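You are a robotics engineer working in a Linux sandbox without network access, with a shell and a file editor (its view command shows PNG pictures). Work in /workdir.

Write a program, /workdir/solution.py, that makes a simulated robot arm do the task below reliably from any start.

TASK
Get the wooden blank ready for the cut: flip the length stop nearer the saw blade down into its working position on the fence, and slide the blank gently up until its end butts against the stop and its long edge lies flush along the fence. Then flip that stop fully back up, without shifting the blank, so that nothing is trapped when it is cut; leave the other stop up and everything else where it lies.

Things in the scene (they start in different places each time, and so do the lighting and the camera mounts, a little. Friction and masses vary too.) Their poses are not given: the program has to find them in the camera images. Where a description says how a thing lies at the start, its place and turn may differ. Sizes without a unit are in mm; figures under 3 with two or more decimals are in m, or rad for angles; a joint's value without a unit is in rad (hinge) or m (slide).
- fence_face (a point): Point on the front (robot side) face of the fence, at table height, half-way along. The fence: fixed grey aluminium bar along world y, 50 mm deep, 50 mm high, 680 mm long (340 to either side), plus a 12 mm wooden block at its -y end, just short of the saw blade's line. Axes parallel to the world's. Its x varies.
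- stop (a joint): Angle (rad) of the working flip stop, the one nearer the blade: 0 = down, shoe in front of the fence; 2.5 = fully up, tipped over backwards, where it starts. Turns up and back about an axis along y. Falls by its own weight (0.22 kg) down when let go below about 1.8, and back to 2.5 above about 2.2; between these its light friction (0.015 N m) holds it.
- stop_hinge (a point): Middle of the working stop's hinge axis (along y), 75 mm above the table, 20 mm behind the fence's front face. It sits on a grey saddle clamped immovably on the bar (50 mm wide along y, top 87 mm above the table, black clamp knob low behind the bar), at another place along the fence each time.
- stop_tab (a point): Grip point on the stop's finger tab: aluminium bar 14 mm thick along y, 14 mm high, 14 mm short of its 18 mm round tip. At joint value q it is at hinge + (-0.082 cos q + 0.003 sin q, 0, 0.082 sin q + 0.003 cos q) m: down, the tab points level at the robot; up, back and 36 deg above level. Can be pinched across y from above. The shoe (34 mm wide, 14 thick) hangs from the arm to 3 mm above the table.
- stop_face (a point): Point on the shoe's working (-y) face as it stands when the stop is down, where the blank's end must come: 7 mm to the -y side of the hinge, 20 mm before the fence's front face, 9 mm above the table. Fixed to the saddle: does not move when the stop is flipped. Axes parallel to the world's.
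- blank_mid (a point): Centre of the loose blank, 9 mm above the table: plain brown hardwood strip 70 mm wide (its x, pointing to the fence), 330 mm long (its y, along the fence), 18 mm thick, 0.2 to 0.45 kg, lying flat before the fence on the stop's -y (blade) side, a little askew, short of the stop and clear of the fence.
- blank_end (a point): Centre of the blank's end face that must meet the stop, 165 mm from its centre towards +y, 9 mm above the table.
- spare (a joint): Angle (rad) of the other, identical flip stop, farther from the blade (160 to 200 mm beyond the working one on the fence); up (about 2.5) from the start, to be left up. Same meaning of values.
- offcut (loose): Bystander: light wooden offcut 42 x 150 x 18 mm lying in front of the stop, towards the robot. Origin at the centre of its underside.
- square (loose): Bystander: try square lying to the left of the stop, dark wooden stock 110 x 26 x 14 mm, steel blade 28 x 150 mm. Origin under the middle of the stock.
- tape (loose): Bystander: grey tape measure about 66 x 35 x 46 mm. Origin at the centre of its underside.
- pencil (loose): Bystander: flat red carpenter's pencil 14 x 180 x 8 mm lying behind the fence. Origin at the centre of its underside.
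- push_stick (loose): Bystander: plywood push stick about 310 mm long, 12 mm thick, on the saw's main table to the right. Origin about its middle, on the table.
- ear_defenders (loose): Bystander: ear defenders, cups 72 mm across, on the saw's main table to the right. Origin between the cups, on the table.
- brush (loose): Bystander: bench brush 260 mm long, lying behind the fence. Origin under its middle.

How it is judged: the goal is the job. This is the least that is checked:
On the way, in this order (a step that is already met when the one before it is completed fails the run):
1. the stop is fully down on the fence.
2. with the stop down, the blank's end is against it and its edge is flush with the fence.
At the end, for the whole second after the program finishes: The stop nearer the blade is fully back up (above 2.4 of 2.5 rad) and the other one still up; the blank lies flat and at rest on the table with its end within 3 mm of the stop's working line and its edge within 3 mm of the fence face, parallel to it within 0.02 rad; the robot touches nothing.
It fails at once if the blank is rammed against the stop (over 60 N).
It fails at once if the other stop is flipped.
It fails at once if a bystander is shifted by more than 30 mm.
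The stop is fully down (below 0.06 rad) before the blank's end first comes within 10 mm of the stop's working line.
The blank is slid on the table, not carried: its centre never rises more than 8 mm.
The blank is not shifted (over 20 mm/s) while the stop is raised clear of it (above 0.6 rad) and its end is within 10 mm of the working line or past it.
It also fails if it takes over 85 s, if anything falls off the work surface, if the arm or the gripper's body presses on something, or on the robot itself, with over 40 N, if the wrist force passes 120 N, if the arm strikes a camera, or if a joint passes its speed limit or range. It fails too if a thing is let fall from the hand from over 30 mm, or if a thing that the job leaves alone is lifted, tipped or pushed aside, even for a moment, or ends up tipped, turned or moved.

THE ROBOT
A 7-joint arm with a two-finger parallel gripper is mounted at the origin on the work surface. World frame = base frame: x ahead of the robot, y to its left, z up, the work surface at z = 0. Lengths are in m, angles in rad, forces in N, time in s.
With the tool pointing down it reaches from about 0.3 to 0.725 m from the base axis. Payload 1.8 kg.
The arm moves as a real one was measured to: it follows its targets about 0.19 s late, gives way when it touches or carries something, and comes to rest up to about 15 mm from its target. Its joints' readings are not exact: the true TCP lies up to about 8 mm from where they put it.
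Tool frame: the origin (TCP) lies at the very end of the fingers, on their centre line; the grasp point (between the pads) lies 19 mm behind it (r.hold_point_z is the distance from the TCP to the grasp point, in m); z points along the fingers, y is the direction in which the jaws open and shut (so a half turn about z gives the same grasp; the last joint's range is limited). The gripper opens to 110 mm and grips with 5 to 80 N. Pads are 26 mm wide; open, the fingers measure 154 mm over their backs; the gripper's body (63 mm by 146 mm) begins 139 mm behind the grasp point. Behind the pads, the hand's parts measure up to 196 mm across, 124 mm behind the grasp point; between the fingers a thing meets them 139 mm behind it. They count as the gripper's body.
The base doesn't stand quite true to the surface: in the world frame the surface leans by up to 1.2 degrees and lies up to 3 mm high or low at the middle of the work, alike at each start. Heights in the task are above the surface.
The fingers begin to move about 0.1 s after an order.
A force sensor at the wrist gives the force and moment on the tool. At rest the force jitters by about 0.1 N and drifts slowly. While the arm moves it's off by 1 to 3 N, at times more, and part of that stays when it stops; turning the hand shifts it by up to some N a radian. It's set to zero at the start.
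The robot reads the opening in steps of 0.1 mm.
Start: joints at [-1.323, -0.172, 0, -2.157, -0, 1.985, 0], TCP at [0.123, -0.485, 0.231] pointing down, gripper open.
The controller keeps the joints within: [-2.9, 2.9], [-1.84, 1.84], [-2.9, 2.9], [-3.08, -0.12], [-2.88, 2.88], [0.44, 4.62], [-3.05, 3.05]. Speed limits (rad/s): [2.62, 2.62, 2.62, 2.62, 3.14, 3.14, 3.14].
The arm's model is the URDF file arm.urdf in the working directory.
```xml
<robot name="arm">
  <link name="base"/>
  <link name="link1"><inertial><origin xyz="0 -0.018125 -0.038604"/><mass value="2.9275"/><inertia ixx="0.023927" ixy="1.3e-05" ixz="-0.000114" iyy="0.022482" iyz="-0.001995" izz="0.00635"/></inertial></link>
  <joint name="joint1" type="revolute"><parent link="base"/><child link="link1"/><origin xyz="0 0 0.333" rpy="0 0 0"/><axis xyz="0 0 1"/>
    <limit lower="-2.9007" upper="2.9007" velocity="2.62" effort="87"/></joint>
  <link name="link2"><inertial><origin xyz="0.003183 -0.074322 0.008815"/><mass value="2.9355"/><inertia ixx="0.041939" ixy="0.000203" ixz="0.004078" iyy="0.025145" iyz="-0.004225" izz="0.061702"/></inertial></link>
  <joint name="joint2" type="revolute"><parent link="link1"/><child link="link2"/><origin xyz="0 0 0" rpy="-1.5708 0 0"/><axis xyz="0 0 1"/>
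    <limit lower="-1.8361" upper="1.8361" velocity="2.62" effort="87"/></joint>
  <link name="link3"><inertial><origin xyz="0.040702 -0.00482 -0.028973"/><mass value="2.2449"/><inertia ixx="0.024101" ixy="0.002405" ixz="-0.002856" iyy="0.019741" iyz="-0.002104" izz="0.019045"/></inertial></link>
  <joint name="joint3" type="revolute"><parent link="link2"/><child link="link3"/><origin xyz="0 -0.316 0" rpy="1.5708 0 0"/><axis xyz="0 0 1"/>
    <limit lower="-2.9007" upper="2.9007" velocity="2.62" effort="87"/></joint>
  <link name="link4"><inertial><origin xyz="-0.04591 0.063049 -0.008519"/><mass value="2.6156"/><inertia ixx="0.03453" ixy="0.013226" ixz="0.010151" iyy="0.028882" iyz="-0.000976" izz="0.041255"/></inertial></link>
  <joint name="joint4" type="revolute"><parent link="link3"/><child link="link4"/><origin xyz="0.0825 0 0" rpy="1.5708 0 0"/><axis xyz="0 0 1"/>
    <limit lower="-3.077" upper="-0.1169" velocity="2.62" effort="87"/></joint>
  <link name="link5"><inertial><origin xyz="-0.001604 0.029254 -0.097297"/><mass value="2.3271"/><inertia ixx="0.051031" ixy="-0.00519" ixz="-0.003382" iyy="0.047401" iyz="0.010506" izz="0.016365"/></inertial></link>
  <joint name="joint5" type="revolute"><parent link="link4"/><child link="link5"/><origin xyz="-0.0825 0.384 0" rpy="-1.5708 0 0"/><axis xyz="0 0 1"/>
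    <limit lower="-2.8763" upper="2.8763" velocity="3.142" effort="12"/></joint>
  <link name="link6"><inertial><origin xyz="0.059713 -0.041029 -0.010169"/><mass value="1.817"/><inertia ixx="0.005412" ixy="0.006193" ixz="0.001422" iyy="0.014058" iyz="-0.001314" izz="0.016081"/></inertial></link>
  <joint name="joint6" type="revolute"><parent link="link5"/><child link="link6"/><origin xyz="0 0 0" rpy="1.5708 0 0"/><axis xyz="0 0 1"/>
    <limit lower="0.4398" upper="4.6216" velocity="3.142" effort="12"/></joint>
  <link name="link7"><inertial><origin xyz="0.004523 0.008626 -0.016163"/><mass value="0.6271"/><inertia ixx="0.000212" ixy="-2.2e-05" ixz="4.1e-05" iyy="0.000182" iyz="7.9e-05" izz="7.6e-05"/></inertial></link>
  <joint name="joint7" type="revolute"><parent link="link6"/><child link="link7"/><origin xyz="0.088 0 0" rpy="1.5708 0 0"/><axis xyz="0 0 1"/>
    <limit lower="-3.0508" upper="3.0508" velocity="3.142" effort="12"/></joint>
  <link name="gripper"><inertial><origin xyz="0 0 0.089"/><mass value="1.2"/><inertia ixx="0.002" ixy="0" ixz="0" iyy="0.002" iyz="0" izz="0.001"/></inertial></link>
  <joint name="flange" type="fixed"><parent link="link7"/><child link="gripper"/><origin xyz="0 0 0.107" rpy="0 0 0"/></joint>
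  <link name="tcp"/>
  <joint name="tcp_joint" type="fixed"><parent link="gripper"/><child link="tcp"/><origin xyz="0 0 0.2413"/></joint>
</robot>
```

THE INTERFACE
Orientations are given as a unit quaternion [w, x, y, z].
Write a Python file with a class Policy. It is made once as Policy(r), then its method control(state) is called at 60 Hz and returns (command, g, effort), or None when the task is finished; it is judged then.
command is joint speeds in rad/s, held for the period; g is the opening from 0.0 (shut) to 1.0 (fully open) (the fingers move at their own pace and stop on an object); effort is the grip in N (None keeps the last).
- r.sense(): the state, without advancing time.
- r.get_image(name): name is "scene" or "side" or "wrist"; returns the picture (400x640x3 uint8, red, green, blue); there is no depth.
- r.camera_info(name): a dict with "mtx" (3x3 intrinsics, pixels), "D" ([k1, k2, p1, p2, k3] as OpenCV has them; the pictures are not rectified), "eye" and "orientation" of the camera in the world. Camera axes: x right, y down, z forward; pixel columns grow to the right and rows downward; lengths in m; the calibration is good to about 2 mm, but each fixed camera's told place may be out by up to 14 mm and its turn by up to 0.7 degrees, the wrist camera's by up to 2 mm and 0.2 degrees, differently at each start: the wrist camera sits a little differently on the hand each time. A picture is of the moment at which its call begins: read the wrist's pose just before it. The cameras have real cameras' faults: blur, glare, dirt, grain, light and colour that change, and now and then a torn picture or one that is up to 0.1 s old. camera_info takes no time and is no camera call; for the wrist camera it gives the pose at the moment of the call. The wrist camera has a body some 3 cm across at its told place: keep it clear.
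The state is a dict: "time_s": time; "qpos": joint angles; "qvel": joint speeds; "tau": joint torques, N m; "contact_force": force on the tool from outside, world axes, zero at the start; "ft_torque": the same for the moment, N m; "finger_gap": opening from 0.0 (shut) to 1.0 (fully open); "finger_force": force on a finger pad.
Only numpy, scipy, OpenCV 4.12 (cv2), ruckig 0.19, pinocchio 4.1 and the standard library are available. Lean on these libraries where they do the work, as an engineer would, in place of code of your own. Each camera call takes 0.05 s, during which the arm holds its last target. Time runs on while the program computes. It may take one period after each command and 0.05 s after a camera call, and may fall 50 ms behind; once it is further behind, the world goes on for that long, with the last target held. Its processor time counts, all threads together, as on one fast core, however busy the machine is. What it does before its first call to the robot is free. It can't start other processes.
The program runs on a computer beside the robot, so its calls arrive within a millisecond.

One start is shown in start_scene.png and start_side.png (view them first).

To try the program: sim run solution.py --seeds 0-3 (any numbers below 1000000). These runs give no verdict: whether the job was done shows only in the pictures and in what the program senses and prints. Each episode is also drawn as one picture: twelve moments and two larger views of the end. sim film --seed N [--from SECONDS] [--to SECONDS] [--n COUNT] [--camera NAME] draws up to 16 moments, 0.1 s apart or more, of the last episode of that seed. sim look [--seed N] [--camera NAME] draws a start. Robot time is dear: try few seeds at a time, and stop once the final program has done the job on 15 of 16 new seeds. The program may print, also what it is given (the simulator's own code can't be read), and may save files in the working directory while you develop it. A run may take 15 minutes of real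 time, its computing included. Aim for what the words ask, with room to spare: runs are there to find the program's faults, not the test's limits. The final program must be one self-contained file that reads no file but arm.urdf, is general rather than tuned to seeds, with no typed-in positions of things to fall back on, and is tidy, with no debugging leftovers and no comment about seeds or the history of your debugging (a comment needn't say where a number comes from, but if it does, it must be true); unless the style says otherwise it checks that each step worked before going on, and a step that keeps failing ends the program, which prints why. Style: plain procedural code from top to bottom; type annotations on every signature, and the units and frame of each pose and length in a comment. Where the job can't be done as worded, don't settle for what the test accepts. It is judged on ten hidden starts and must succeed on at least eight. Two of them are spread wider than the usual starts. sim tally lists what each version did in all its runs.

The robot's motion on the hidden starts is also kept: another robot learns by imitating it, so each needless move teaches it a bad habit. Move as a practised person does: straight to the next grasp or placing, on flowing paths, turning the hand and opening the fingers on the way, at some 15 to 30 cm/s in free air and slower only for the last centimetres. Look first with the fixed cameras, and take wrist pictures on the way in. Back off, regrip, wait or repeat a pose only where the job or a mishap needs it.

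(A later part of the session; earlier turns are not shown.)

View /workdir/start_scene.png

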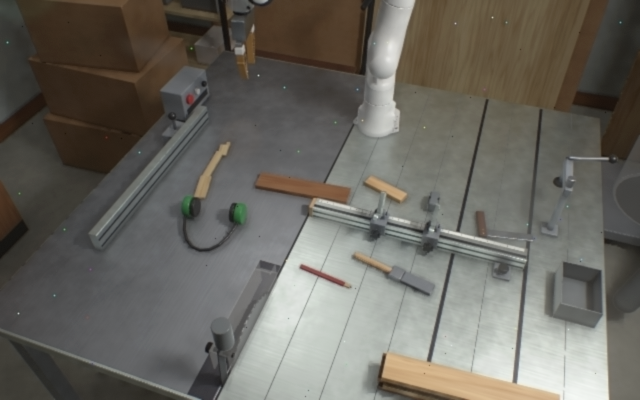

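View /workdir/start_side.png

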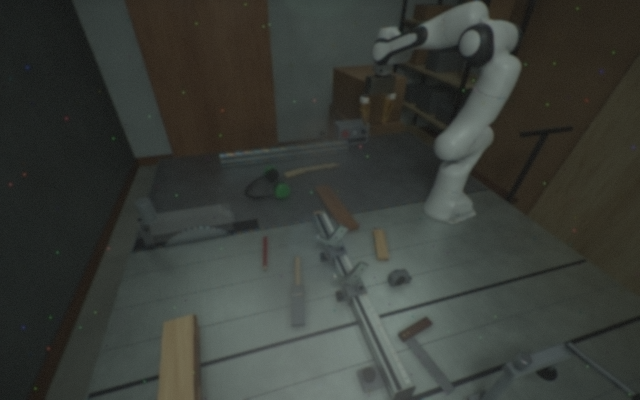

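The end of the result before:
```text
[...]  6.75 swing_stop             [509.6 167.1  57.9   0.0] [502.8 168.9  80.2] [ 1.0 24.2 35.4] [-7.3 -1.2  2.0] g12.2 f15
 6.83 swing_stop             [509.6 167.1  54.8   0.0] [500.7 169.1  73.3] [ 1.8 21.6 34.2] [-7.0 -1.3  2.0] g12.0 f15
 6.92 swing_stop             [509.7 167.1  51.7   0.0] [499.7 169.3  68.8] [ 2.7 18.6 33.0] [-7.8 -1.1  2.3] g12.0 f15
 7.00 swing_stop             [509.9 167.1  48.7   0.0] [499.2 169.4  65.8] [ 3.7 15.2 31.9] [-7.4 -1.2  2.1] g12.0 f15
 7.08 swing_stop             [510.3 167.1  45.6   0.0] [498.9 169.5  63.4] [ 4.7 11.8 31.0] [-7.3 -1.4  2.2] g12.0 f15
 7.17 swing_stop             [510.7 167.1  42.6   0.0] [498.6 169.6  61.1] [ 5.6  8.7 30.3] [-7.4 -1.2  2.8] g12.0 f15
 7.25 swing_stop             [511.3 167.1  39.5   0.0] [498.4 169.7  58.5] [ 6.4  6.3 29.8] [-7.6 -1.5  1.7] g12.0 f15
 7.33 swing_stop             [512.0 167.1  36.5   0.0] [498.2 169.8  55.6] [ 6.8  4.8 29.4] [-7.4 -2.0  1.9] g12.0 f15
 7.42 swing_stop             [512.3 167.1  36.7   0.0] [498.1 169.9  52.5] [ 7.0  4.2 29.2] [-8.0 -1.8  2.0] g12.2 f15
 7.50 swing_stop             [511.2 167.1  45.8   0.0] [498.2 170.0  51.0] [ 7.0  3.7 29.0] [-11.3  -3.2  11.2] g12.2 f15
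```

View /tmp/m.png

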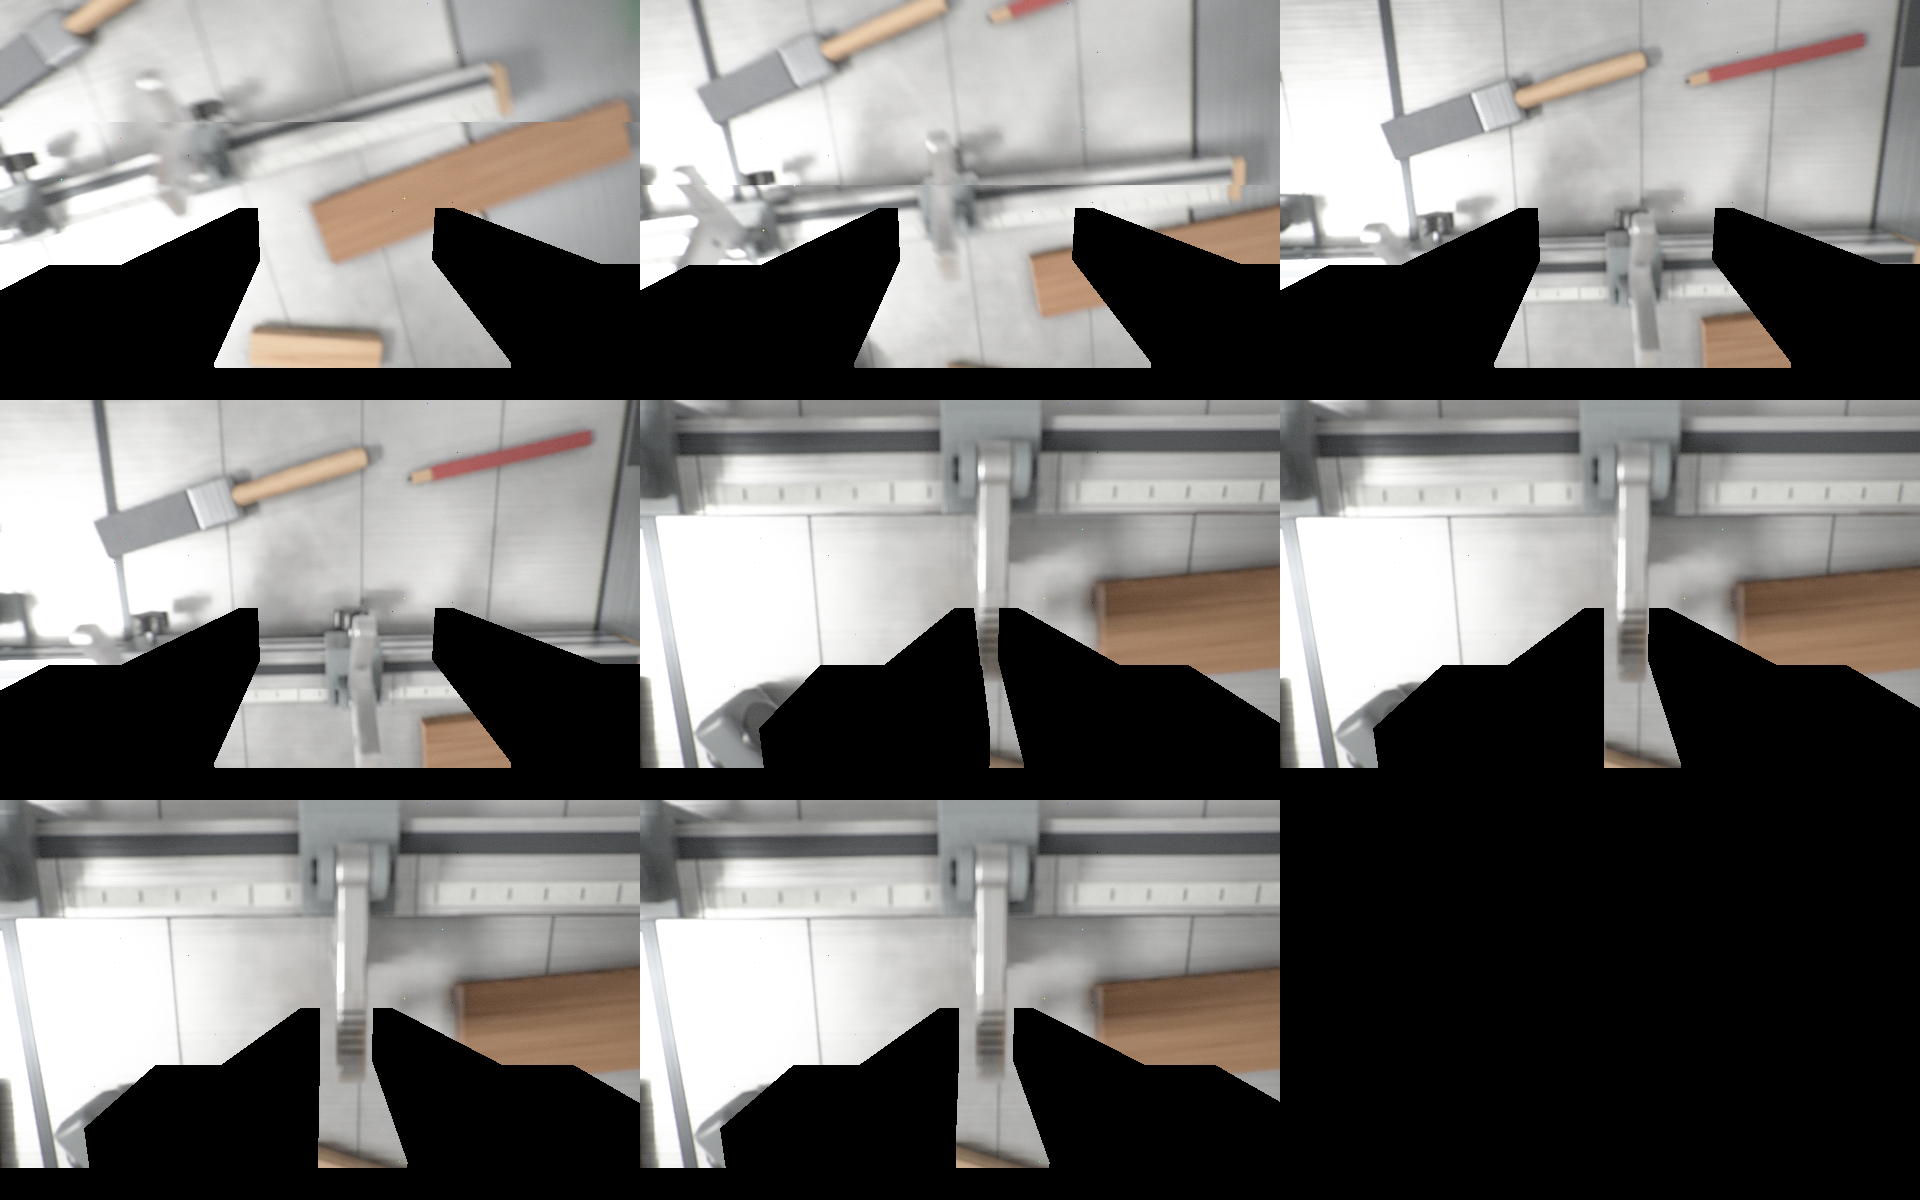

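```bash
cd /workdir; python3 - <<'E'
import re
s=open('solution.py').read()
def rep(a,b):
    global s
    assert s.count(a)==1,a
    s=s.replace(a,b)
i=s.index('def fit_blank');j=s.index('# ---------------------------------------------------------------- the arm')
s=s[:i]+'''def wood_edge(strips: Array, margin: int) -> tuple[Array, Array]:
    """Where rows of warmth, on a 1 mm grid, run into the wood near column margin.

    Returns, for each band of rows in which an edge shows, the band's distance from the middle
    row and the edge's distance past column margin (both in m).
    """
    count = len(strips) // 10
    bands = strips[:count * 10, :2 * margin].reshape(count, 10, -1).mean(1)
    rise = np.nan_to_num(gaussian_filter1d(bands, 1.5, order=1, mode="nearest", truncate=3))
    column = rise[:, 1:-1].argmax(1) + 1
    before, peak, after = (rise[np.arange(count), column + step] for step in (-1, 0, 1))
    seen = (peak > max(0.02, 0.4 * peak.max())) & (before > 0) & (after > 0)
    middles = 10 * np.arange(count) + 5 - len(strips) / 2
    return middles[seen] * 1e-3, (column[seen] - margin) * 1e-3


def fit_blank(shot: Shot, guess: Array, reach: float, far_edge: bool) -> Array:
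    """Refine guess, [x, y, yaw] of the blank's centre (m, rad; world), on the blank's outline.

    The end facing the stop, the edge facing the robot and, if far_edge, the one facing the fence
    are sought within reach (m).
    """
    margin = round(reach * 1e3) + 5
    half = np.array([BLANK_WIDTH, BLANK_LENGTH, 0]) / 2
    corner = np.r_[guess[:2], 0] - turn(guess[2]) @ (half + [margin * 1e-3, margin * 1e-3, 0])
    size = tuple(round(2e3 * h) + 2 * margin + 1 for h in half[:2])
    eye = turn(-guess[2]) @ (shot.eye - np.r_[guess[:2], 0])  # m, blank's frame
    top, foot = (warmth(top_view(shot, corner + [0, 0, z], guess[2], size, 1e-3))
                 for z in (BLANK_THICKNESS, 0.0))
    # A side that faces the camera shows too, so its outline lies on the table.
    inner = slice(margin, -margin)
    near_at, near = wood_edge((foot if eye[0] < -half[0] else top).T[inner], margin)
    far_at, far = wood_edge((foot if eye[0] > half[0] else top).T[inner, ::-1], margin)
    end_at, end = wood_edge((foot if eye[1] > half[1] else top)[inner, ::-1], margin)
    side_at, side = (np.r_[near_at, far_at], np.r_[near, -far]) if far_edge else (near_at, near)
    if len(side) < 5 or len(end) < 2:
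        raise StepFailed("the blank's outline is not in the picture")

    def misfit(shift: Array) -> Array:
        """Distances (m) of the seen edges from the blank moved by [dx, dy, dyaw] in its frame."""
        return np.r_[side - shift[0] + shift[2] * side_at, end + shift[1] + shift[2] * end_at]

    first = np.array([np.median(side), -np.median(end), 0.0])
    shift = least_squares(misfit, first, loss="soft_l1", f_scale=0.001, x_scale=[1, 1, 10]).x
    return guess + turn(guess[2]) @ shift


'''+s[j:]
rep("blank = fit_blank(shot, fit_blank(shot, find_blank(shot), 0.03), 0.015)","blank = fit_blank(shot, fit_blank(shot, find_blank(shot), 0.03, False), 0.015, False)")
rep("fit_blank(shot, fit_blank(shot, origin + expected, 0.03), 0.01) - origin","fit_blank(shot, fit_blank(shot, origin + expected, 0.03, True), 0.01, True) - origin")
i=s.index('    # Outlines (m): outwards');j=s.index('    shot.image[hidden')
s=s[:i]+'''    finger = [(-0.003, 0.003), (0.008, 0.003), (-0.003, -0.12), (0.038, -0.12)]  # m: tool y, z
    hidden = np.zeros(image.shape[:2], np.uint8)
    hidden[round(0.77 * len(hidden)):] = 1  # the fingers' holders and the gripper's body
    for side in (-1, 1):
        corners = np.array([[x, side * (half_gap + y), z]
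                            for x in (-0.015, 0.015) for y, z in finger])
        pixels = project(shot, position + corners @ tool.T).astype(np.int32)
        cv2.fillConvexPoly(hidden, cv2.convexHull(pixels), 1)
'''+s[j:]
rep("arm.trim = (arm.trim + 2.5 * PERIOD * error).clip(-limit, limit)","arm.trim = (arm.trim + 1.6 * PERIOD * error.clip(-limit / 5, limit / 5)).clip(-limit, limit)")
rep('''    angle, rate = start, 0.0  # rad, rad/s
''','''    angle, rate = start, 0.0  # rad, rad/s
    give = np.zeros(4)  # m, world: how far the path has yielded to the stop's true circle
''')
rep('''min(rate + 6.0 * PERIOD, 2.0, 0.45''','''min(rate + 5.0 * PERIOD, 1.8, 0.45''')
rep('''        yield servo(arm, tab_pose(arm, fence, angle))
''','''        yield servo(arm, tab_pose(arm, fence, angle) + give)
''')
rep('''        resistance = -sense * (force(arm) - unloaded) @ [np.sin(angle), 0, np.cos(angle)]
        if sense * (angle - end) > 0 and resistance > 6.0:
''','''        now, load = stop_angle(arm, fence), force(arm) - unloaded
        onward = sense * np.array([np.sin(now), 0, np.cos(now)])
        give[:3] += 0.002 * PERIOD * (load - onward * (load @ onward))
        if sense * (now - end) > -0.2 and -load @ onward > 7.0:
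''')
rep("while sense * (angle - end) < 0.3:","while sense * (angle - end) < 0.45:")
rep("if abs(stop_angle(arm, fence) - end) > 0.2:","if sense * (stop_angle(arm, fence) - end) < -0.2:")
rep('''        yield servo(arm, arm.pose + (tab_pose(arm, fence, end) - arm.pose) * 0.1)
''','''        yield servo(arm, arm.pose + (rest - arm.pose) * 0.1)
''')
rep('''    arm.opening = TAB_CLEARANCE
    for _ in range(round(1.0''','''    arm.opening = TAB_CLEARANCE
    rest = np.r_[tip(arm), 0.0]
    for _ in range(round(1.0''')
rep('''    blank = look_at_blank(arm, fence, blank)
''','''    fence = look_at_stop(arm, fence) or fence
    blank = look_at_blank(arm, fence, blank)
''')
open('solution.py','w').write(s)
E
cat solution.py dev/hook.py > dev/run.py; sim run dev/run.py --seeds 0; cd dev;  python3 lg.py 16267 3.4 30 5;python3 im.py 16267
```

```text
seed 0: ran (21.7 s)
  peaks (forces smoothed over 0.04 s; joint_speed as a share of its limit): {'wrist_N': 18.37, 'joint_speed': 0.41}
  printed:
    0.00 survey [array([0.5419, 0.1775, 0.0132]), array([-0.0698, -0.2462,  0.0726])] twist 0.0000
    2.88 look_at_stop [0.5748 0.2082 0.    ] twist 0.0163
    3.42 look_at_stop [0.5727 0.1684 0.    ] twist 0.0333
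    3.95 look_at_stop [0.5725 0.166  0.    ] twist 0.0270
    8.00 look_at_stop [0.5721 0.1689 0.    ] twist 0.0278
    8.00 look_at_blank [-0.0669 -0.2509  0.0987] twist 0.0278
    15.32 look_at_blank [-0.0359 -0.173   0.0034] twist 0.0278
    key 16267
seed 0 drawn, picture: /workdir/pics/film_8_0.png
1 run
 3.48 reach_raised_tab:glide [654.3 200.2 193.9 -26.0] [629.3 177.2 196.3] [ 12.9  -2.7 -43.1] [-4.5 -1.0 -0.1] g109.9 f0
 3.57 reach_raised_tab:glide [663.9 209.8 191.5 -15.1] [642.0 192.1 195.7] [ 12.3  -1.1 -25.4] [-4.0 -2.2  0.3] g109.9 f0
 3.65 reach_raised_tab:glide [668.9 214.9 184.6 -13.1] [652.2 202.8 193.6] [ 10.4   1.7 -13.7] [-5.1 -1.7 -0.3] g109.9 f0
 3.73 reach_raised_tab:glide [669.5 215.1 173.7 -11.5] [661.6 210.8 190.5] [ 8.5  3.8 -6.8] [-4.4 -1.8  0.8] g109.9 f0
 3.82 reach_raised_tab:glide [668.2 210.5 161.8 -10.0] [670.1 216.3 184.9] [ 6.7  2.5 -3.3] [-2.5 -1.3  1.2] g109.9 f0
 3.90 reach_raised_tab:glide [666.9 202.9 149.9  -8.5] [673.3 217.4 175.1] [ 1.3  8.6 -2.7] [-3.6 -1.6  0.1] g109.9 f0
 4.03 reach_raised_tab:glide [665.7 195.2 138.2  -7.0] [673.4 211.0 156.0] [-9.9 22.4 -0.4] [-5.1 -1.4  0.5] g109.9 f0
 4.12 reach_raised_tab:glide [664.6 188.3 128.7  -5.7] [674.7 204.3 145.2] [-15.2  23.8   1.3] [-4.2 -2.9 -0.3] g108.4 f0
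 4.20 reach_raised_tab:glide [663.4 181.6 121.0  -4.4] [676.0 197.4 135.9] [-19.4  20.9   4.3] [-4.2 -2.9  0.8] g84.1 f0
 4.28 reach_raised_tab:glide [662.3 174.8 112.4  -3.1] [676.8 187.1 127.3] [-30.4  18.4   9.0] [-5.2 -6.7  2.8] g52.8 f1
 4.37 reach_raised_tab:glide [661.2 168.7 105.5  -1.7] [678.3 177.2 119.7] [-32.7  13.4  11.7] [-5.1 -2.5 -0.0] g42.1 f0
 4.45 reach_raised_tab:glide [660.1 166.1 102.9  -0.4] [678.9 170.8 110.8] [-31.3   7.9  16.3] [-4.1 -2.3 -0.6] g40.4 f0
 4.53 pinch_tab:settle       [660.0 166.0 102.8   0.0] [677.4 165.6 102.2] [-30.4   6.5  20.5] [-4.3 -2.3 -1.0] g40.1 f0
 4.62 pinch_tab:settle       [660.0 166.0 102.8   0.0] [674.8 162.3  96.3] [-28.9   8.0  23.6] [-4.9 -3.2 -1.0] g40.0 f0
 4.70 pinch_tab:settle       [660.0 166.0 102.8   0.0] [672.5 161.3  94.1] [-26.5   9.3  25.6] [-5.0 -3.1 -0.7] g40.0 f0
 4.78 pinch_tab:settle       [660.0 166.0 102.8   0.0] [671.0 161.9  94.9] [-23.2   8.8  27.0] [-5.0 -2.5 -0.6] g40.0 f0
 4.87 pinch_tab:settle       [660.0 166.0 102.8   0.0] [670.1 162.7  97.1] [-19.6   6.9  27.7] [-4.7 -2.5  0.1] g40.0 f0
 4.95 pinch_tab:settle       [660.0 166.0 102.8   0.0] [669.4 163.5  99.5] [-15.9   4.8  28.2] [-4.7 -2.3  0.1] g40.0 f0
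 5.03 pinch_tab:settle       [660.0 166.0 102.8   0.0] [668.7 164.2 101.2] [-12.6   3.2  28.4] [-4.7 -2.6  0.0] g40.0 f0
 5.12 pinch_tab:settle       [660.0 166.0 102.8   0.0] [667.9 164.8 102.2] [-9.9  2.3 28.5] [-5.1 -2.6  0.0] g40.0 f0
 5.20 pinch_tab:settle       [660.0 166.0 102.8   0.0] [667.1 165.2 102.5] [-7.7  1.9 28.6] [-4.9 -2.8 -0.1] g40.0 f0
 5.28 pinch_tab:settle       [660.0 166.0 102.8   0.0] [666.4 165.6 102.5] [-5.9  1.7 28.6] [-4.6 -2.6 -0.0] g40.0 f0
 5.37 pinch_tab              [660.0 166.0 102.8   0.0] [665.7 165.8 102.3] [-4.4  1.8 28.5] [-4.7 -2.4  0.1] g40.0 f0
 5.45 pinch_tab              [660.0 166.0 102.8   0.0] [665.1 165.9 102.0] [-3.3  1.8 28.3] [-4.8 -2.5  0.1] g40.0 f0
 5.53 pinch_tab              [660.0 166.0 102.8   0.0] [664.6 165.9 101.9] [-2.4  1.8 28.1] [-4.7 -2.6 -0.0] g20.2 f0
 5.62 swing_stop             [659.0 165.1 104.2   0.0] [664.5 167.4 101.9] [ 2.4  0.6 27.0] [-4.6 -1.0 -0.3] g12.3 f15
 5.70 swing_stop             [656.3 164.2 107.8   0.0] [664.5 167.4 102.0] [ 3.3 -0.6 27.0] [-4.2 -1.7 -0.5] g12.3 f15
 5.78 swing_stop             [651.4 163.3 113.4   0.0] [664.2 167.4 102.5] [ 3.5 -1.5 27.1] [-3.9 -1.3 -0.8] g12.3 f15
 5.87 swing_stop             [643.8 162.6 120.3   0.0] [663.1 167.3 104.1] [ 4.2 -2.0 27.0] [-3.6 -0.8 -1.9] g12.3 f15
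 5.95 swing_stop             [633.7 161.9 127.1   0.0] [661.0 167.3 107.0] [ 5.1 -3.0 27.1] [-2.4 -0.4 -3.1] g12.5 f15
 6.03 swing_stop             [622.5 161.3 132.4   0.0] [657.5 167.3 111.2] [ 5.5 -5.3 28.4] [-2.1 -0.4 -3.5] g12.5 f15
 6.12 swing_stop             [610.7 160.7 136.0   0.0] [652.1 167.3 116.7] [ 5.7 -7.6 30.4] [-2.2 -0.1 -3.5] g12.5 f15
 6.20 swing_stop             [598.5 160.0 137.8   0.0] [644.6 167.2 123.0] [ 5.8 -9.6 33.3] [-1.9 -0.4 -2.9] g12.6 f15
 6.28 swing_stop             [586.1 159.3 137.6   0.0] [635.5 167.2 129.0] [  5.9 -11.9  36.9] [-2.4 -0.4 -2.4] g12.6 f15
 6.37 swing_stop             [573.9 158.6 135.7   0.0] [625.5 167.2 133.8] [  6.4 -14.7  40.8] [-1.5 -0.4 -1.8] g12.6 f15
 6.45 swing_stop             [562.2 158.0 132.1   0.0] [615.1 167.2 137.1] [  7.4 -18.2  44.4] [-0.9  0.5 -0.5] g12.8 f15
 6.53 swing_stop             [551.1 157.4 126.9   0.0] [604.7 167.3 139.0] [  8.5 -21.8  45.8] [-1.6 -0.2  1.6] g12.8 f15
 6.62 swing_stop             [541.0 156.8 120.5   0.0] [593.9 167.3 139.4] [  9.2 -24.2  45.4] [-1.2  0.9  3.4] g12.8 f15
 6.70 swing_stop             [531.9 156.4 112.8   0.0] [582.5 167.4 138.2] [  9.6 -24.3  44.1] [-0.8  0.8  5.8] g12.8 f15
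 6.78 swing_stop             [524.1 155.9 104.1   0.0] [570.8 167.5 135.3] [  9.8 -21.7  42.2] [-3.2  0.7  6.4] g12.8 f15
 6.87 swing_stop             [517.5 155.5  94.4   0.0] [558.8 167.6 130.3] [  9.7 -16.6  40.1] [-3.9  1.5  8.2] g12.8 f15
 6.95 swing_stop             [512.7 155.2  84.8   0.0] [547.0 167.8 123.0] [ 9.3 -9.6 38.2] [-5.5  1.8  7.4] g12.6 f15
 7.03 swing_stop             [509.9 154.9  77.3   0.0] [536.0 168.0 113.2] [ 8.6 -1.8 36.7] [-5.4  1.6  6.0] g12.6 f15
 7.12 swing_stop             [508.3 154.7  71.5   0.0] [526.9 168.2 101.9] [ 7.6  4.8 35.4] [-5.4  3.6  3.7] g12.3 f15
 7.20 swing_stop             [507.7 154.8  67.0   0.0] [521.0 168.4  91.5] [ 7.5  5.2 34.4] [-4.4  3.6  1.8] g12.3 f15
 7.28 swing_stop             [507.5 154.9  63.5   0.0] [517.7 168.6  83.6] [ 8.1  3.0 32.9] [-3.5  3.6  1.1] g12.2 f15
 7.37 swing_stop             [507.6 154.9  60.4   0.0] [516.1 168.8  78.1] [ 8.5  1.5 31.5] [-3.3  3.8  1.5] g12.2 f15
 7.45 swing_stop             [507.8 154.9  57.3   0.0] [515.2 168.9  74.4] [ 8.5  1.4 30.5] [-3.8  3.9  1.8] g12.2 f15
 7.53 swing_stop             [508.1 154.9  54.3   0.0] [514.7 168.9  71.7] [ 8.4  1.9 29.5] [-3.6  3.7  1.8] g12.2 f15
 7.62 swing_stop             [508.5 154.9  51.2   0.0] [514.3 169.0  69.3] [ 8.2  2.7 28.6] [-3.9  3.4  1.9] g12.2 f15
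 7.70 swing_stop             [508.9 154.9  48.1   0.0] [513.9 169.0  66.8] [ 8.0  3.5 27.7] [-4.2  3.4  1.9] g12.2 f15
 7.78 swing_stop             [509.5 154.8  45.1   0.0] [513.7 169.1  64.0] [ 7.8  4.4 26.9] [-4.0  3.4  1.9] g12.2 f15
 7.87 swing_stop             [510.6 157.5  46.8   0.0] [513.6 169.2  61.2] [ 7.6  5.0 26.2] [-6.7  1.9 14.2] g12.2 f15
 7.95 swing_stop             [511.8 162.3  52.8   0.0] [513.7 169.3  61.5] [ 7.7  4.6 25.5] [-7.5  1.2 10.3] g12.2 f15
 8.13 do_job:glide           [512.5 165.3  57.0   0.0] [512.2 167.6  58.0] [ 5.6 10.7 18.9] [-4.8 -2.7 -0.3] g38.8 f0
 8.22 do_job:glide           [510.8 166.5  63.5   0.0] [511.8 167.5  57.2] [ 5.1 12.2 17.5] [-4.8 -2.5 -0.1] g39.9 f0
 8.30 do_job:glide           [506.3 166.9  74.6   0.0] [511.8 167.9  57.3] [ 4.7 11.8 17.2] [-4.6 -2.6  0.0] g40.0 f0
 8.38 do_job:glide           [501.7 167.4  87.9   0.0] [512.1 168.9  58.4] [ 4.6  9.7 17.9] [-4.8 -2.7 -0.5] g40.0 f0
 8.47 reach_blank:glide      [497.1 167.7 100.3   0.6] [511.4 170.2  62.8] [ 4.3  8.3 19.2] [-4.8 -2.6 -1.3] g40.0 f0
 8.55 reach_blank:glide      [492.8 165.6 110.2   6.9] [508.9 171.2  71.7] [ 3.2  9.2 20.8] [-4.4 -2.7 -1.3] g41.6 f0
 8.63 reach_blank:glide      [488.5 158.8 115.3  14.1] [505.7 172.0  84.7] [ 2.4  9.0 23.9] [-4.5 -3.3 -1.2] g65.8 f0
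 8.72 reach_blank:glide      [484.2 147.1 115.6  21.4] [503.0 171.5  99.1] [ 1.8  6.1 26.5] [-4.4 -2.0  1.6] g97.3 f0
 8.80 reach_blank:glide      [480.0 130.6 111.5  28.6] [500.5 168.1 111.1] [ 0.8 -0.1 25.9] [-4.1 -1.0  1.2] g107.8 f0
 8.88 reach_blank:glide      [475.7 109.8 105.9  35.8] [497.2 160.1 117.7] [-0.6 -6.1 28.2] [-4.4 -0.7  1.5] g109.7 f0
 8.97 reach_blank:glide      [471.4  87.7 100.3  43.0] [490.8 145.4 117.7] [-4.1 -2.3 34.0] [-5.3 -1.8  2.3] g109.9 f0
 9.05 reach_blank:glide      [467.1  65.6  94.7  50.3] [482.5 124.1 112.9] [-8.9 10.5 40.8] [-6.0 -2.3  1.2] g109.9 f0
 9.13 reach_blank:glide      [462.8  43.5  89.0  57.5] [475.9  99.3 105.8] [-11.1  19.1  47.7] [-4.4 -2.7  1.0] g109.9 f0
 9.22 reach_blank:glide      [458.5  21.5  83.4  64.7] [470.7  73.6  97.9] [-10.8  22.2  54.9] [-5.2 -3.7 -0.9] g109.9 f0
 9.30 reach_blank:glide      [454.2   1.2  77.8  71.9] [465.8  48.4  90.2] [-9.2 22.4 62.9] [-5.0 -3.3 -0.7] g109.9 f0
 9.38 reach_blank:glide      [450.3 -16.2  71.8  77.8] [460.6  24.5  83.2] [-7.1 20.7 71.9] [-4.9 -3.6  0.6] g109.9 f0
 9.47 reach_blank:glide      [448.5 -30.5  62.9  80.5] [455.2   2.8  77.0] [-4.7 17.9 81.1] [-4.8 -4.0  0.3] g109.9 f0
 9.55 reach_blank:glide      [447.2 -39.9  51.6  83.1] [450.3 -15.9  71.3] [-2.6 13.7 89.2] [-4.8 -3.6 -0.3] g109.9 f0
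 9.63 reach_blank:glide      [446.0 -44.5  40.2  85.8] [446.7 -31.2  65.2] [-2.0  7.0 96.5] [-3.8 -4.5  0.6] g109.9 f0
 9.72 reach_blank:glide      [444.7 -44.3  28.7  88.4] [443.5 -42.3  58.4] [ -2.7  -0.9 103.2] [-5.7 -4.0  0.0] g109.9 f0
 9.80 reach_blank:glide      [443.5 -41.2  17.3  91.0] [440.8 -49.0  50.1] [ -4.5  -7.0 109.4] [-5.3 -4.0  0.7] g109.9 f0
 9.88 reach_blank:glide      [442.5 -38.2   6.5  92.7] [438.8 -50.9  40.1] [ -7.2 -10.2 115.7] [-5.6 -4.2  0.2] g109.9 f0
 9.97 reach_blank:glide      [442.3 -37.3  -1.2  93.1] [437.3 -48.5  28.9] [ -9.9 -10.6 123.5] [-6.3 -2.8 -0.6] g109.9 f0
10.05 reach_blank:glide      [442.2 -37.0  -4.2  93.5] [436.1 -44.2  17.4] [-11.8  -8.4 134.8] [-5.2 -1.8 -0.6] g109.9 f0
10.13 reach_blank:glide      [442.0 -36.7  -4.1  93.9] [435.1 -40.5   7.2] [-12.1  -3.7 143.4] [-4.2 -2.1 -1.6] g109.9 f0
10.22 reach_blank:glide      [441.8 -36.4  -4.7  94.3] [433.9 -38.4  -0.2] [-11.1   1.2 146.5] [-5.8 -3.2  2.9] g109.9 f3
10.30 slide_blank            [444.5 -35.1  -1.8  81.9] [435.4 -38.6  -0.5] [-10.6  -1.4 144.8] [-8.6 -3.0  8.8] g109.9 f4
10.38 slide_blank            [449.0 -32.8   1.6  63.8] [435.8 -38.6  -0.0] [ -9.3  -2.6 142.0] [-7.2 -3.3  3.2] g109.9 f2
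10.47 slide_blank            [453.9 -30.4   3.5  47.6] [436.8 -38.3   0.5] [ -7.7  -4.4 135.5] [-5.1 -2.8 -0.4] g109.9 f0
10.55 slide_blank            [458.8 -27.9   4.2  35.0] [440.5 -37.2   2.0] [ -6.9  -9.6 121.0] [-5.1 -3.3  0.2] g109.9 f0
10.63 slide_blank            [463.8 -25.4   4.2  25.5] [446.3 -35.2   4.1] [ -6.7 -16.6 105.0] [-4.5 -3.8  0.1] g109.9 f0
10.72 slide_blank            [468.8 -22.9   4.1  18.5] [452.5 -32.7   5.7] [ -6.5 -22.5  90.3] [-5.2 -3.1  1.0] g109.9 f0
10.80 slide_blank            [473.8 -20.4   4.0  13.4] [457.8 -30.4   6.4] [ -6.0 -24.4  77.1] [-6.2 -3.7  0.3] g109.9 f1
10.88 slide_blank            [478.8 -17.9   4.0   9.7] [462.2 -28.3   6.2] [ -5.3 -22.3  65.0] [-5.5 -2.9  0.6] g109.9 f0
10.97 slide_blank            [483.8 -15.4   4.0   7.0] [466.7 -26.4   5.8] [ -4.6 -19.2  55.2] [-5.3 -2.6  0.1] g109.9 f0
11.05 slide_blank            [488.8 -12.9   4.0   5.1] [471.5 -24.6   5.4] [ -3.8 -15.9  47.4] [-4.8 -2.6  0.4] g109.9 f0
11.13 slide_blank            [493.8 -10.4   4.0   3.7] [476.4 -22.8   4.9] [ -3.2 -13.0  41.3] [-5.7 -3.0  0.4] g109.9 f0
11.22 slide_blank            [498.8  -7.9   4.0   2.7] [481.5 -20.9   4.6] [ -2.6 -10.5  36.8] [-6.0 -2.4 -0.5] g109.9 f0
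11.30 slide_blank            [503.8  -5.4   4.0   1.9] [486.6 -18.7   4.3] [-2.1 -8.4 33.5] [-5.8 -3.2  0.5] g109.9 f0
11.38 slide_blank            [508.7  -3.0   4.0   1.4] [487.5 -16.8   3.3] [-1.2  3.7 33.0] [-8.9 -3.9  1.0] g109.9 f2
11.47 slide_blank            [512.9  -0.9   4.0   1.0] [487.6 -15.4   2.1] [-0.7 15.4 32.9] [-10.7  -4.7   1.6] g109.9 f3
11.55 slide_blank            [516.4   0.8   4.0   0.7] [487.6 -14.2   1.2] [-0.3 25.4 32.7] [-12.1  -5.1   2.4] g109.9 f4
11.63 slide_blank            [519.1   4.7   4.0   0.5] [487.6 -13.1   0.5] [-0.0 33.5 32.4] [-13.7  -6.1   4.2] g109.9 f5
11.72 slide_blank            [521.0  11.3   4.0   0.4] [487.5 -12.3   0.4] [ 0.1 39.3 32.1] [-14.5  -6.8   3.9] g109.9 f6
11.80 slide_blank            [522.4  18.6   4.0   0.3] [487.6 -10.7   0.5] [ 0.1 42.8 31.8] [-15.4  -7.2   4.6] g109.9 f6
11.88 slide_blank            [523.3  26.1   4.0   0.2] [487.6  -7.1   0.5] [-0.1 44.5 31.8] [-16.1  -7.9   4.4] g109.9 f6
11.97 slide_blank            [524.0  33.5   4.0   0.1] [487.7  -1.2   0.6] [-0.3 44.9 31.8] [-16.2  -7.6   4.6] g109.9 f6
12.05 slide_blank            [524.4  40.5   4.0   0.1] [487.7   6.2   0.7] [-0.5 44.8 31.8] [-16.8  -7.2   5.0] g109.9 f7
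12.13 slide_blank            [524.6  46.3   4.0   0.1] [487.8  14.2   0.8] [-0.7 44.4 31.8] [-16.4  -7.1   4.7] g109.9 f7
12.22 slide_blank            [524.9  50.9   4.0   0.1] [487.8  22.2   1.0] [-0.9 43.9 31.9] [-15.2  -6.5   3.5] g109.9 f6
12.30 slide_blank            [525.5  54.2   4.0   0.0] [487.8  29.8   1.1] [-1.0 43.4 31.9] [-14.7  -5.3   1.8] g109.9 f5
12.38 slide_blank            [526.5  56.6   4.0   0.0] [487.8  36.3   1.2] [-1.3 42.9 31.9] [-14.7  -5.0   1.8] g109.9 f5
12.47 slide_blank            [527.5  58.8   4.0   0.0] [487.9  41.0   1.3] [-1.6 42.5 31.9] [-14.7  -4.6   1.9] g109.9 f5
12.55 slide_blank            [528.5  60.9   4.0   0.0] [487.9  44.0   1.4] [-1.8 42.1 31.8] [-14.7  -5.1   2.0] g109.9 f5
12.63 slide_blank            [529.6  63.0   4.0   0.0] [487.9  46.0   1.4] [-2.0 41.9 31.7] [-15.0  -5.5   1.8] g109.9 f6
12.72 slide_blank            [530.6  65.1   4.0   0.0] [488.0  47.5   1.5] [-2.1 41.7 31.6] [-15.1  -5.9   1.3] g109.9 f6
12.80 slide_blank            [531.5  67.2   4.0   0.0] [488.0  49.1   1.5] [-2.2 41.5 31.5] [-15.1  -5.6   1.4] g109.9 f6
12.88 slide_blank            [532.3  69.3   4.0   0.0] [488.0  50.9   1.6] [-2.3 41.3 31.5] [-15.3  -5.7   1.2] g109.9 f6
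12.97 slide_blank            [533.1  71.3   4.0   0.0] [488.0  52.2   1.6] [-2.4 41.1 30.9] [-14.9  -7.9   1.5] g109.9 f6
13.05 slide_blank            [534.0  73.4   4.0   0.0] [488.0  52.9   1.7] [-2.5 40.9 30.7] [-15.2  -8.1   1.2] g109.9 f6
13.13 slide_blank            [534.8  75.5   4.0   0.0] [488.1  53.8   1.7] [-2.6 40.5 30.7] [-15.7  -8.2   1.4] g109.9 f6
13.22 slide_blank            [535.5  77.6   4.0   0.0] [488.1  55.1   1.7] [-2.7 40.0 30.6] [-16.1  -8.5   1.3] g109.9 f6
13.30 slide_blank            [535.9  79.7   4.0   0.0] [488.2  56.7   1.8] [-2.8 39.3 30.6] [-16.1  -8.6   0.9] g109.9 f6
13.38 slide_blank            [536.2  81.8   4.0   0.0] [488.2  58.6   1.8] [-3.0 38.5 30.6] [-16.6  -8.5   1.0] g109.9 f6
13.47 slide_blank            [536.4  83.8   4.0   0.0] [488.3  60.5   1.8] [-3.1 37.7 30.6] [-17.3  -8.5   1.4] g109.9 f6
13.55 slide_blank            [536.3  85.9   4.0   0.0] [488.3  62.4   1.9] [-3.2 36.8 30.5] [-17.3  -8.5   1.2] g109.9 f7
13.63 slide_blank            [536.1  88.0   4.0   0.0] [488.4  64.3   1.9] [-3.3 36.0 30.5] [-17.6  -9.0   1.1] g109.9 f7
13.72 slide_blank            [535.8  90.1   4.0   0.0] [488.4  66.2   1.9] [-3.4 35.2 30.4] [-17.9  -8.9   1.1] g109.9 f7
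13.80 do_job:glide           [535.2  92.0   4.1   0.0] [488.4  68.0   1.9] [-3.5 34.2 30.1] [-18.1 -13.4   2.7] g109.9 f10
13.88 do_job:glide           [532.3  91.5   5.0   0.0] [488.4  68.0   1.9] [-3.9 34.1 29.8] [-19.1 -12.8   4.7] g109.9 f10
13.97 do_job:glide           [524.6  87.9   5.9   0.0] [488.4  67.9   1.9] [-4.2 33.7 29.9] [-19.5 -11.7   6.0] g109.9 f11
14.05 do_job:glide           [513.5  83.7   6.8   0.0] [488.4  67.8   1.8] [-3.9 29.9 29.7] [-17.4  -9.7   4.8] g109.9 f10
14.13 do_job:glide           [502.0  79.5   7.8   0.0] [488.2  67.8   1.6] [-2.7 19.1 29.6] [-14.1  -8.2   2.2] g109.9 f7
14.22 do_job:glide           [490.7  75.4   8.7   0.0] [488.0  67.9   1.4] [-0.4  0.8 28.2] [-10.2  -6.0  -0.4] g109.9 f4
14.30 do_job:glide           [481.6  71.2   9.6   0.0] [487.7  68.3   1.8] [  2.4 -21.7  24.9] [-6.6 -3.9 -2.0] g109.9 f2
14.38 do_job:glide           [474.7  68.2  11.7   0.0] [487.1  68.4   3.8] [  5.4 -43.5  20.6] [-4.6 -3.0 -0.7] g109.9 f0
14.47 do_job:glide           [472.0  67.8  18.0   0.0] [484.6  68.0   7.8] [  7.8 -56.9  18.2] [-4.4 -2.2 -0.0] g95.9 f0
14.55 do_job:glide           [472.4  67.7  29.1   0.0] [480.8  66.9  12.7] [  8.5 -62.9  16.9] [-4.9 -2.5 -0.8] g64.7 f0
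14.63 do_job:glide           [473.0  67.7  45.1   0.0] [479.8  66.6  19.3] [  9.6 -73.1  16.6] [-5.2 -2.8 -1.1] g44.4 f0
14.72 do_job:glide           [473.7  67.6  64.8   0.0] [479.8  66.5  28.1] [ 10.1 -78.3  16.6] [-4.6 -2.8 -1.0] g40.7 f0
14.80 do_job:glide           [474.5  67.7  84.9   0.0] [478.6  66.3  40.1] [  9.6 -76.2  16.6] [-5.1 -2.5 -0.9] g40.1 f0
14.88 do_job:glide           [477.4  70.2 102.5   0.0] [477.4  66.1  56.3] [  8.5 -70.8  16.8] [-5.5 -3.4 -2.2] g40.0 f0
14.97 do_job:glide           [481.6  77.4 115.5   0.0] [477.7  66.4  76.6] [  7.8 -67.4  17.5] [-5.4 -2.6 -0.2] g40.0 f0
15.05 do_job:glide           [485.8  89.5 123.5   0.0] [479.7  68.2  98.4] [  7.8 -68.4  18.2] [-5.4 -3.7  0.9] g40.0 f0
15.13 do_job:glide           [490.0 106.4 126.8   0.0] [482.9  72.9 118.3] [  8.5 -72.6  18.5] [-6.2 -3.2  0.9] g40.0 f0
15.22 do_job:glide           [494.1 125.6 126.0   0.0] [486.5  82.4 133.2] [  9.2 -77.7  19.1] [-4.5 -3.8  1.1] g40.0 f0
15.30 do_job:glide           [498.3 143.4 124.4   0.0] [489.7  97.4 141.9] [ 10.2 -81.8  20.4] [-5.0 -3.6  0.8] g40.0 f0
15.43 do_job:glide           [501.8 158.9 122.0   0.0] [492.3 128.7 145.0] [ 12.8 -83.2  24.5] [-4.3 -1.4  0.4] g40.0 f0
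15.52 do_job:glide           [503.2 170.6 116.0   0.0] [493.1 145.8 142.4] [ 14.4 -79.4  27.2] [-5.7 -1.8  0.1] g40.0 f0
15.60 do_job:glide           [504.3 177.6 105.7   0.0] [494.2 159.9 138.3] [ 15.7 -72.9  27.1] [-4.2 -2.4  0.4] g40.0 f0
15.68 do_job:glide           [505.4 179.6  94.3   0.0] [494.8 171.4 132.6] [ 16.1 -63.5  26.0] [-4.0 -1.9  0.1] g40.0 f0
15.77 do_job:glide           [506.5 177.7  82.8   0.0] [494.0 179.5 124.2] [ 14.5 -49.5  25.0] [-4.4 -1.6  0.6] g40.0 f0
15.85 do_job:glide           [507.5 174.7  71.6   0.0] [493.5 183.7 113.6] [ 11.7 -36.7  24.6] [-4.6 -1.1  0.2] g40.0 f0
15.93 do_job:glide           [508.6 171.8  63.2   0.0] [494.6 183.9 101.5] [  9.6 -29.2  23.8] [-4.7 -1.6 -0.3] g40.0 f0
16.02 do_job:glide           [509.7 169.3  59.5   0.0] [496.5 180.7  88.9] [  6.8 -23.1  19.0] [-5.1 -2.4 -0.3] g40.0 f0
16.10 do_job:glide           [510.1 168.9  59.1   0.0] [498.3 175.9  77.5] [  3.4 -17.2  11.7] [-4.1 -2.5 -0.8] g40.0 f0
16.18 pinch_tab:settle       [510.1 168.9  59.1   0.0] [499.5 171.3  69.0] [ -0.1 -10.6   4.8] [-4.7 -3.1 -0.8] g40.0 f0
16.27 pinch_tab:settle       [510.1 168.9  59.1   0.0] [500.5 168.6  64.6] [-2.5 -5.4  1.5] [-4.6 -3.2 -0.8] g40.0 f0
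16.35 pinch_tab:settle       [510.1 168.9  59.1   0.0] [502.2 167.9  63.6] [-2.9 -4.7  1.9] [-4.7 -2.8 -0.4] g40.0 f0
16.43 pinch_tab:settle       [510.1 168.9  59.1   0.0] [504.0 168.6  64.2] [-2.4 -6.8  4.2] [-5.0 -3.0 -0.1] g40.0 f0
16.52 pinch_tab:settle       [510.1 168.9  59.1   0.0] [505.4 169.5  65.2] [-1.7 -9.3  7.5] [-4.7 -2.0  0.3] g40.0 f0
16.60 pinch_tab:settle       [510.1 168.9  59.1   0.0] [506.3 170.3  65.9] [ -1.3 -10.9  11.1] [-4.9 -2.4  0.1] g40.0 f0
16.68 pinch_tab:settle       [510.1 168.9  59.1   0.0] [506.9 170.5  65.9] [ -1.3 -11.4  14.4] [-5.1 -2.2  0.0] g40.0 f0
16.77 pinch_tab:settle       [510.1 168.9  59.1   0.0] [507.4 170.3  65.5] [ -1.6 -11.1  17.2] [-5.0 -2.3  0.0] g40.0 f0
16.85 pinch_tab:settle       [510.1 168.9  59.1   0.0] [507.9 169.9  64.9] [ -1.9 -10.3  19.6] [-4.7 -2.4  0.2] g40.0 f0
16.93 pinch_tab              [510.1 168.9  59.1   0.0] [508.5 169.4  64.1] [-2.3 -9.5 21.6] [-4.5 -2.7 -0.0] g40.0 f0
17.02 pinch_tab              [510.1 168.9  59.1   0.0] [509.1 168.9  63.4] [-2.7 -8.7 23.3] [-4.8 -2.5  0.2] g35.3 f0
17.10 swing_stop             [510.1 168.9  59.2   0.0] [509.7 169.3  62.8] [-1.5 -8.0 24.1] [-5.9  1.6  2.0] g12.2 f15
17.18 swing_stop             [509.9 168.0  61.5   0.0] [509.9 169.5  62.7] [-2.1 -8.3 26.6] [-8.7 -2.1  3.6] g12.2 f15
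17.27 swing_stop             [509.9 167.2  66.6   0.0] [509.8 169.6  62.7] [-2.2 -8.3 27.7] [-8.4 -2.5  3.5] g12.2 f15
17.35 swing_stop             [511.0 166.6  74.5   0.0] [509.8 169.6  62.8] [-2.3 -8.0 28.7] [-7.7 -2.2  1.2] g12.2 f15
17.43 swing_stop             [513.9 166.0  84.9   0.0] [509.8 169.5  63.4] [-2.7 -6.7 29.8] [-7.2 -1.7 -2.0] g12.2 f15
17.52 swing_stop             [518.8 165.5  96.0   0.0] [510.0 169.4  65.3] [-4.1 -2.6 30.9] [-7.6 -0.7 -3.1] g12.2 f15
17.60 swing_stop             [525.3 165.2 106.3   0.0] [510.4 169.2  69.9] [-6.9  5.3 32.0] [-8.5 -0.3 -4.3] g12.2 f15
17.68 swing_stop             [533.2 164.9 115.6   0.0] [511.6 169.0  77.0] [-10.0  14.0  33.0] [-10.2  -0.1  -3.8] g12.2 f15
17.77 swing_stop             [542.2 164.6 123.5   0.0] [514.3 168.7  86.1] [-12.6  20.7  34.0] [-10.9  -0.6  -3.5] g12.2 f15
17.85 swing_stop             [552.3 164.2 130.0   0.0] [518.8 168.4  96.3] [-14.0  23.6  34.8] [-10.8  -0.3  -2.3] g12.3 f15
17.93 swing_stop             [563.4 164.0 134.8   0.0] [525.5 168.1 107.0] [-13.6  21.4  35.0] [-10.8  -0.1  -1.6] g12.3 f15
18.02 swing_stop             [575.3 163.7 137.8   0.0] [534.9 167.9 117.8] [-10.7  11.7  34.8] [-10.0  -0.1  -3.3] g12.5 f15
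18.10 swing_stop             [587.7 163.4 138.6   0.0] [545.9 167.7 126.9] [-6.6  0.6 33.8] [-9.5 -0.5 -2.7] g12.6 f15
18.18 swing_stop             [600.1 163.1 137.7   0.0] [556.4 167.6 133.2] [-3.0 -4.6 32.6] [-10.5  -1.0  -1.4] g12.6 f15
18.27 swing_stop             [612.2 162.7 135.1   0.0] [566.5 167.4 137.3] [-0.9 -4.8 31.5] [-10.8  -0.6   1.0] g12.6 f15
18.35 swing_stop             [623.6 162.3 131.0   0.0] [577.7 167.3 140.2] [ 0.5 -5.9 30.5] [-10.1  -0.3   3.4] g12.6 f15
18.43 swing_stop             [634.3 162.0 125.4   0.0] [590.5 167.2 141.7] [ 2.1 -9.5 29.5] [-10.4  -0.1   4.2] g12.8 f15
18.52 swing_stop             [642.9 161.7 119.2   0.0] [604.1 167.1 141.2] [  3.5 -14.3  28.5] [-9.6 -0.2  4.4] g12.8 f15
18.60 swing_stop             [648.7 161.5 114.0   0.0] [617.6 167.0 138.6] [  4.7 -19.5  27.8] [-8.7  0.6  5.0] g12.6 f15
18.68 swing_stop             [652.7 161.3 109.9   0.0] [630.2 167.0 134.1] [  5.6 -23.7  27.1] [-6.8  0.4  4.9] g12.6 f15
18.77 swing_stop             [655.6 161.0 106.9   0.0] [640.6 167.1 128.6] [  5.9 -25.6  26.7] [-5.7 -0.2  5.2] g12.5 f15
18.85 swing_stop             [657.8 160.9 104.5   0.0] [648.8 167.1 122.9] [  5.8 -25.9  26.5] [-5.4  0.6  3.9] g12.3 f15
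18.93 swing_stop             [659.6 160.7 102.1   0.0] [654.9 167.2 117.7] [  5.5 -25.3  26.3] [-4.6  0.4  3.2] g12.3 f15
19.02 swing_stop             [661.4 160.4  99.7   0.0] [659.3 167.2 113.4] [  5.0 -23.6  26.2] [-4.7 -0.4  2.9] g12.2 f15
19.10 swing_stop             [663.0 160.1  97.1   0.0] [662.2 167.2 110.1] [  4.3 -20.7  26.2] [-4.9 -0.0  3.1] g12.2 f15
19.18 swing_stop             [664.5 159.8  94.5   0.0] [664.3 167.1 107.4] [  3.4 -17.4  26.3] [-5.4  0.1  3.3] g12.2 f15
19.27 swing_stop             [665.9 159.6  91.8   0.0] [666.1 167.1 105.0] [  2.7 -14.4  26.5] [-5.5  0.3  2.8] g12.2 f15
19.35 swing_stop             [667.2 159.4  89.0   0.0] [667.7 167.1 102.7] [  2.1 -12.0  26.7] [-5.0  0.1  2.5] g12.2 f15
19.43 swing_stop             [668.0 161.4  91.5   0.0] [668.7 167.0 101.0] [ 1.2 -8.3 27.0] [-8.1  0.7  9.4] g12.2 f15
19.52 swing_stop             [668.3 163.7  95.5   0.0] [668.5 167.0 101.3] [ 0.1 -3.5 27.3] [-6.1 -0.0  2.5] g13.8 f2
19.60 do_job:glide           [668.2 165.1  98.7   0.0] [669.8 166.4  99.8] [-0.2 -2.5 26.2] [-4.5 -2.3 -0.1] g33.3 f0
19.68 do_job:glide           [667.1 165.6 105.0   0.0] [671.1 165.5  98.0] [-0.7 -0.5 24.9] [-4.8 -2.3 -0.5] g38.8 f0
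19.77 do_job:glide           [666.0 166.0 115.7   0.0] [671.9 165.1  97.8] [-1.1  1.4 24.3] [-4.5 -2.6 -0.5] g39.9 f0
19.85 do_job:glide           [664.9 166.5 128.1   0.0] [672.0 165.2 100.2] [-1.6  3.5 24.3] [-5.2 -2.7 -1.2] g40.0 f0
19.93 do_job:glide           [663.9 167.0 140.5   0.0] [672.6 165.3 105.8] [-2.1  5.6 24.3] [-4.8 -2.5 -1.0] g40.0 f0
20.02 do_job:glide           [662.8 167.5 152.8   0.0] [673.1 165.5 115.1] [-2.3  6.4 24.3] [-4.7 -2.3 -1.5] g40.0 f0
20.10 do_job:glide           [661.7 167.9 163.9   0.0] [673.0 165.6 127.5] [-2.0  5.9 24.5] [-4.1 -3.4 -0.7] g40.0 f0
20.18 do_job:glide           [660.6 168.4 170.6   0.0] [672.3 165.9 141.8] [-1.3  4.4 25.1] [-4.7 -2.8  0.3] g40.0 f0
20.27 do_job:glide           [659.6 168.9 172.7   0.0] [671.1 166.5 155.9] [-0.2  1.9 26.1] [-4.6 -3.3  0.9] g40.0 f0
20.35 do_job:settle          [659.6 168.9 172.8   0.0] [669.8 167.1 167.3] [ 1.2 -1.4 27.3] [-5.1 -2.5  1.1] g40.0 f0
```

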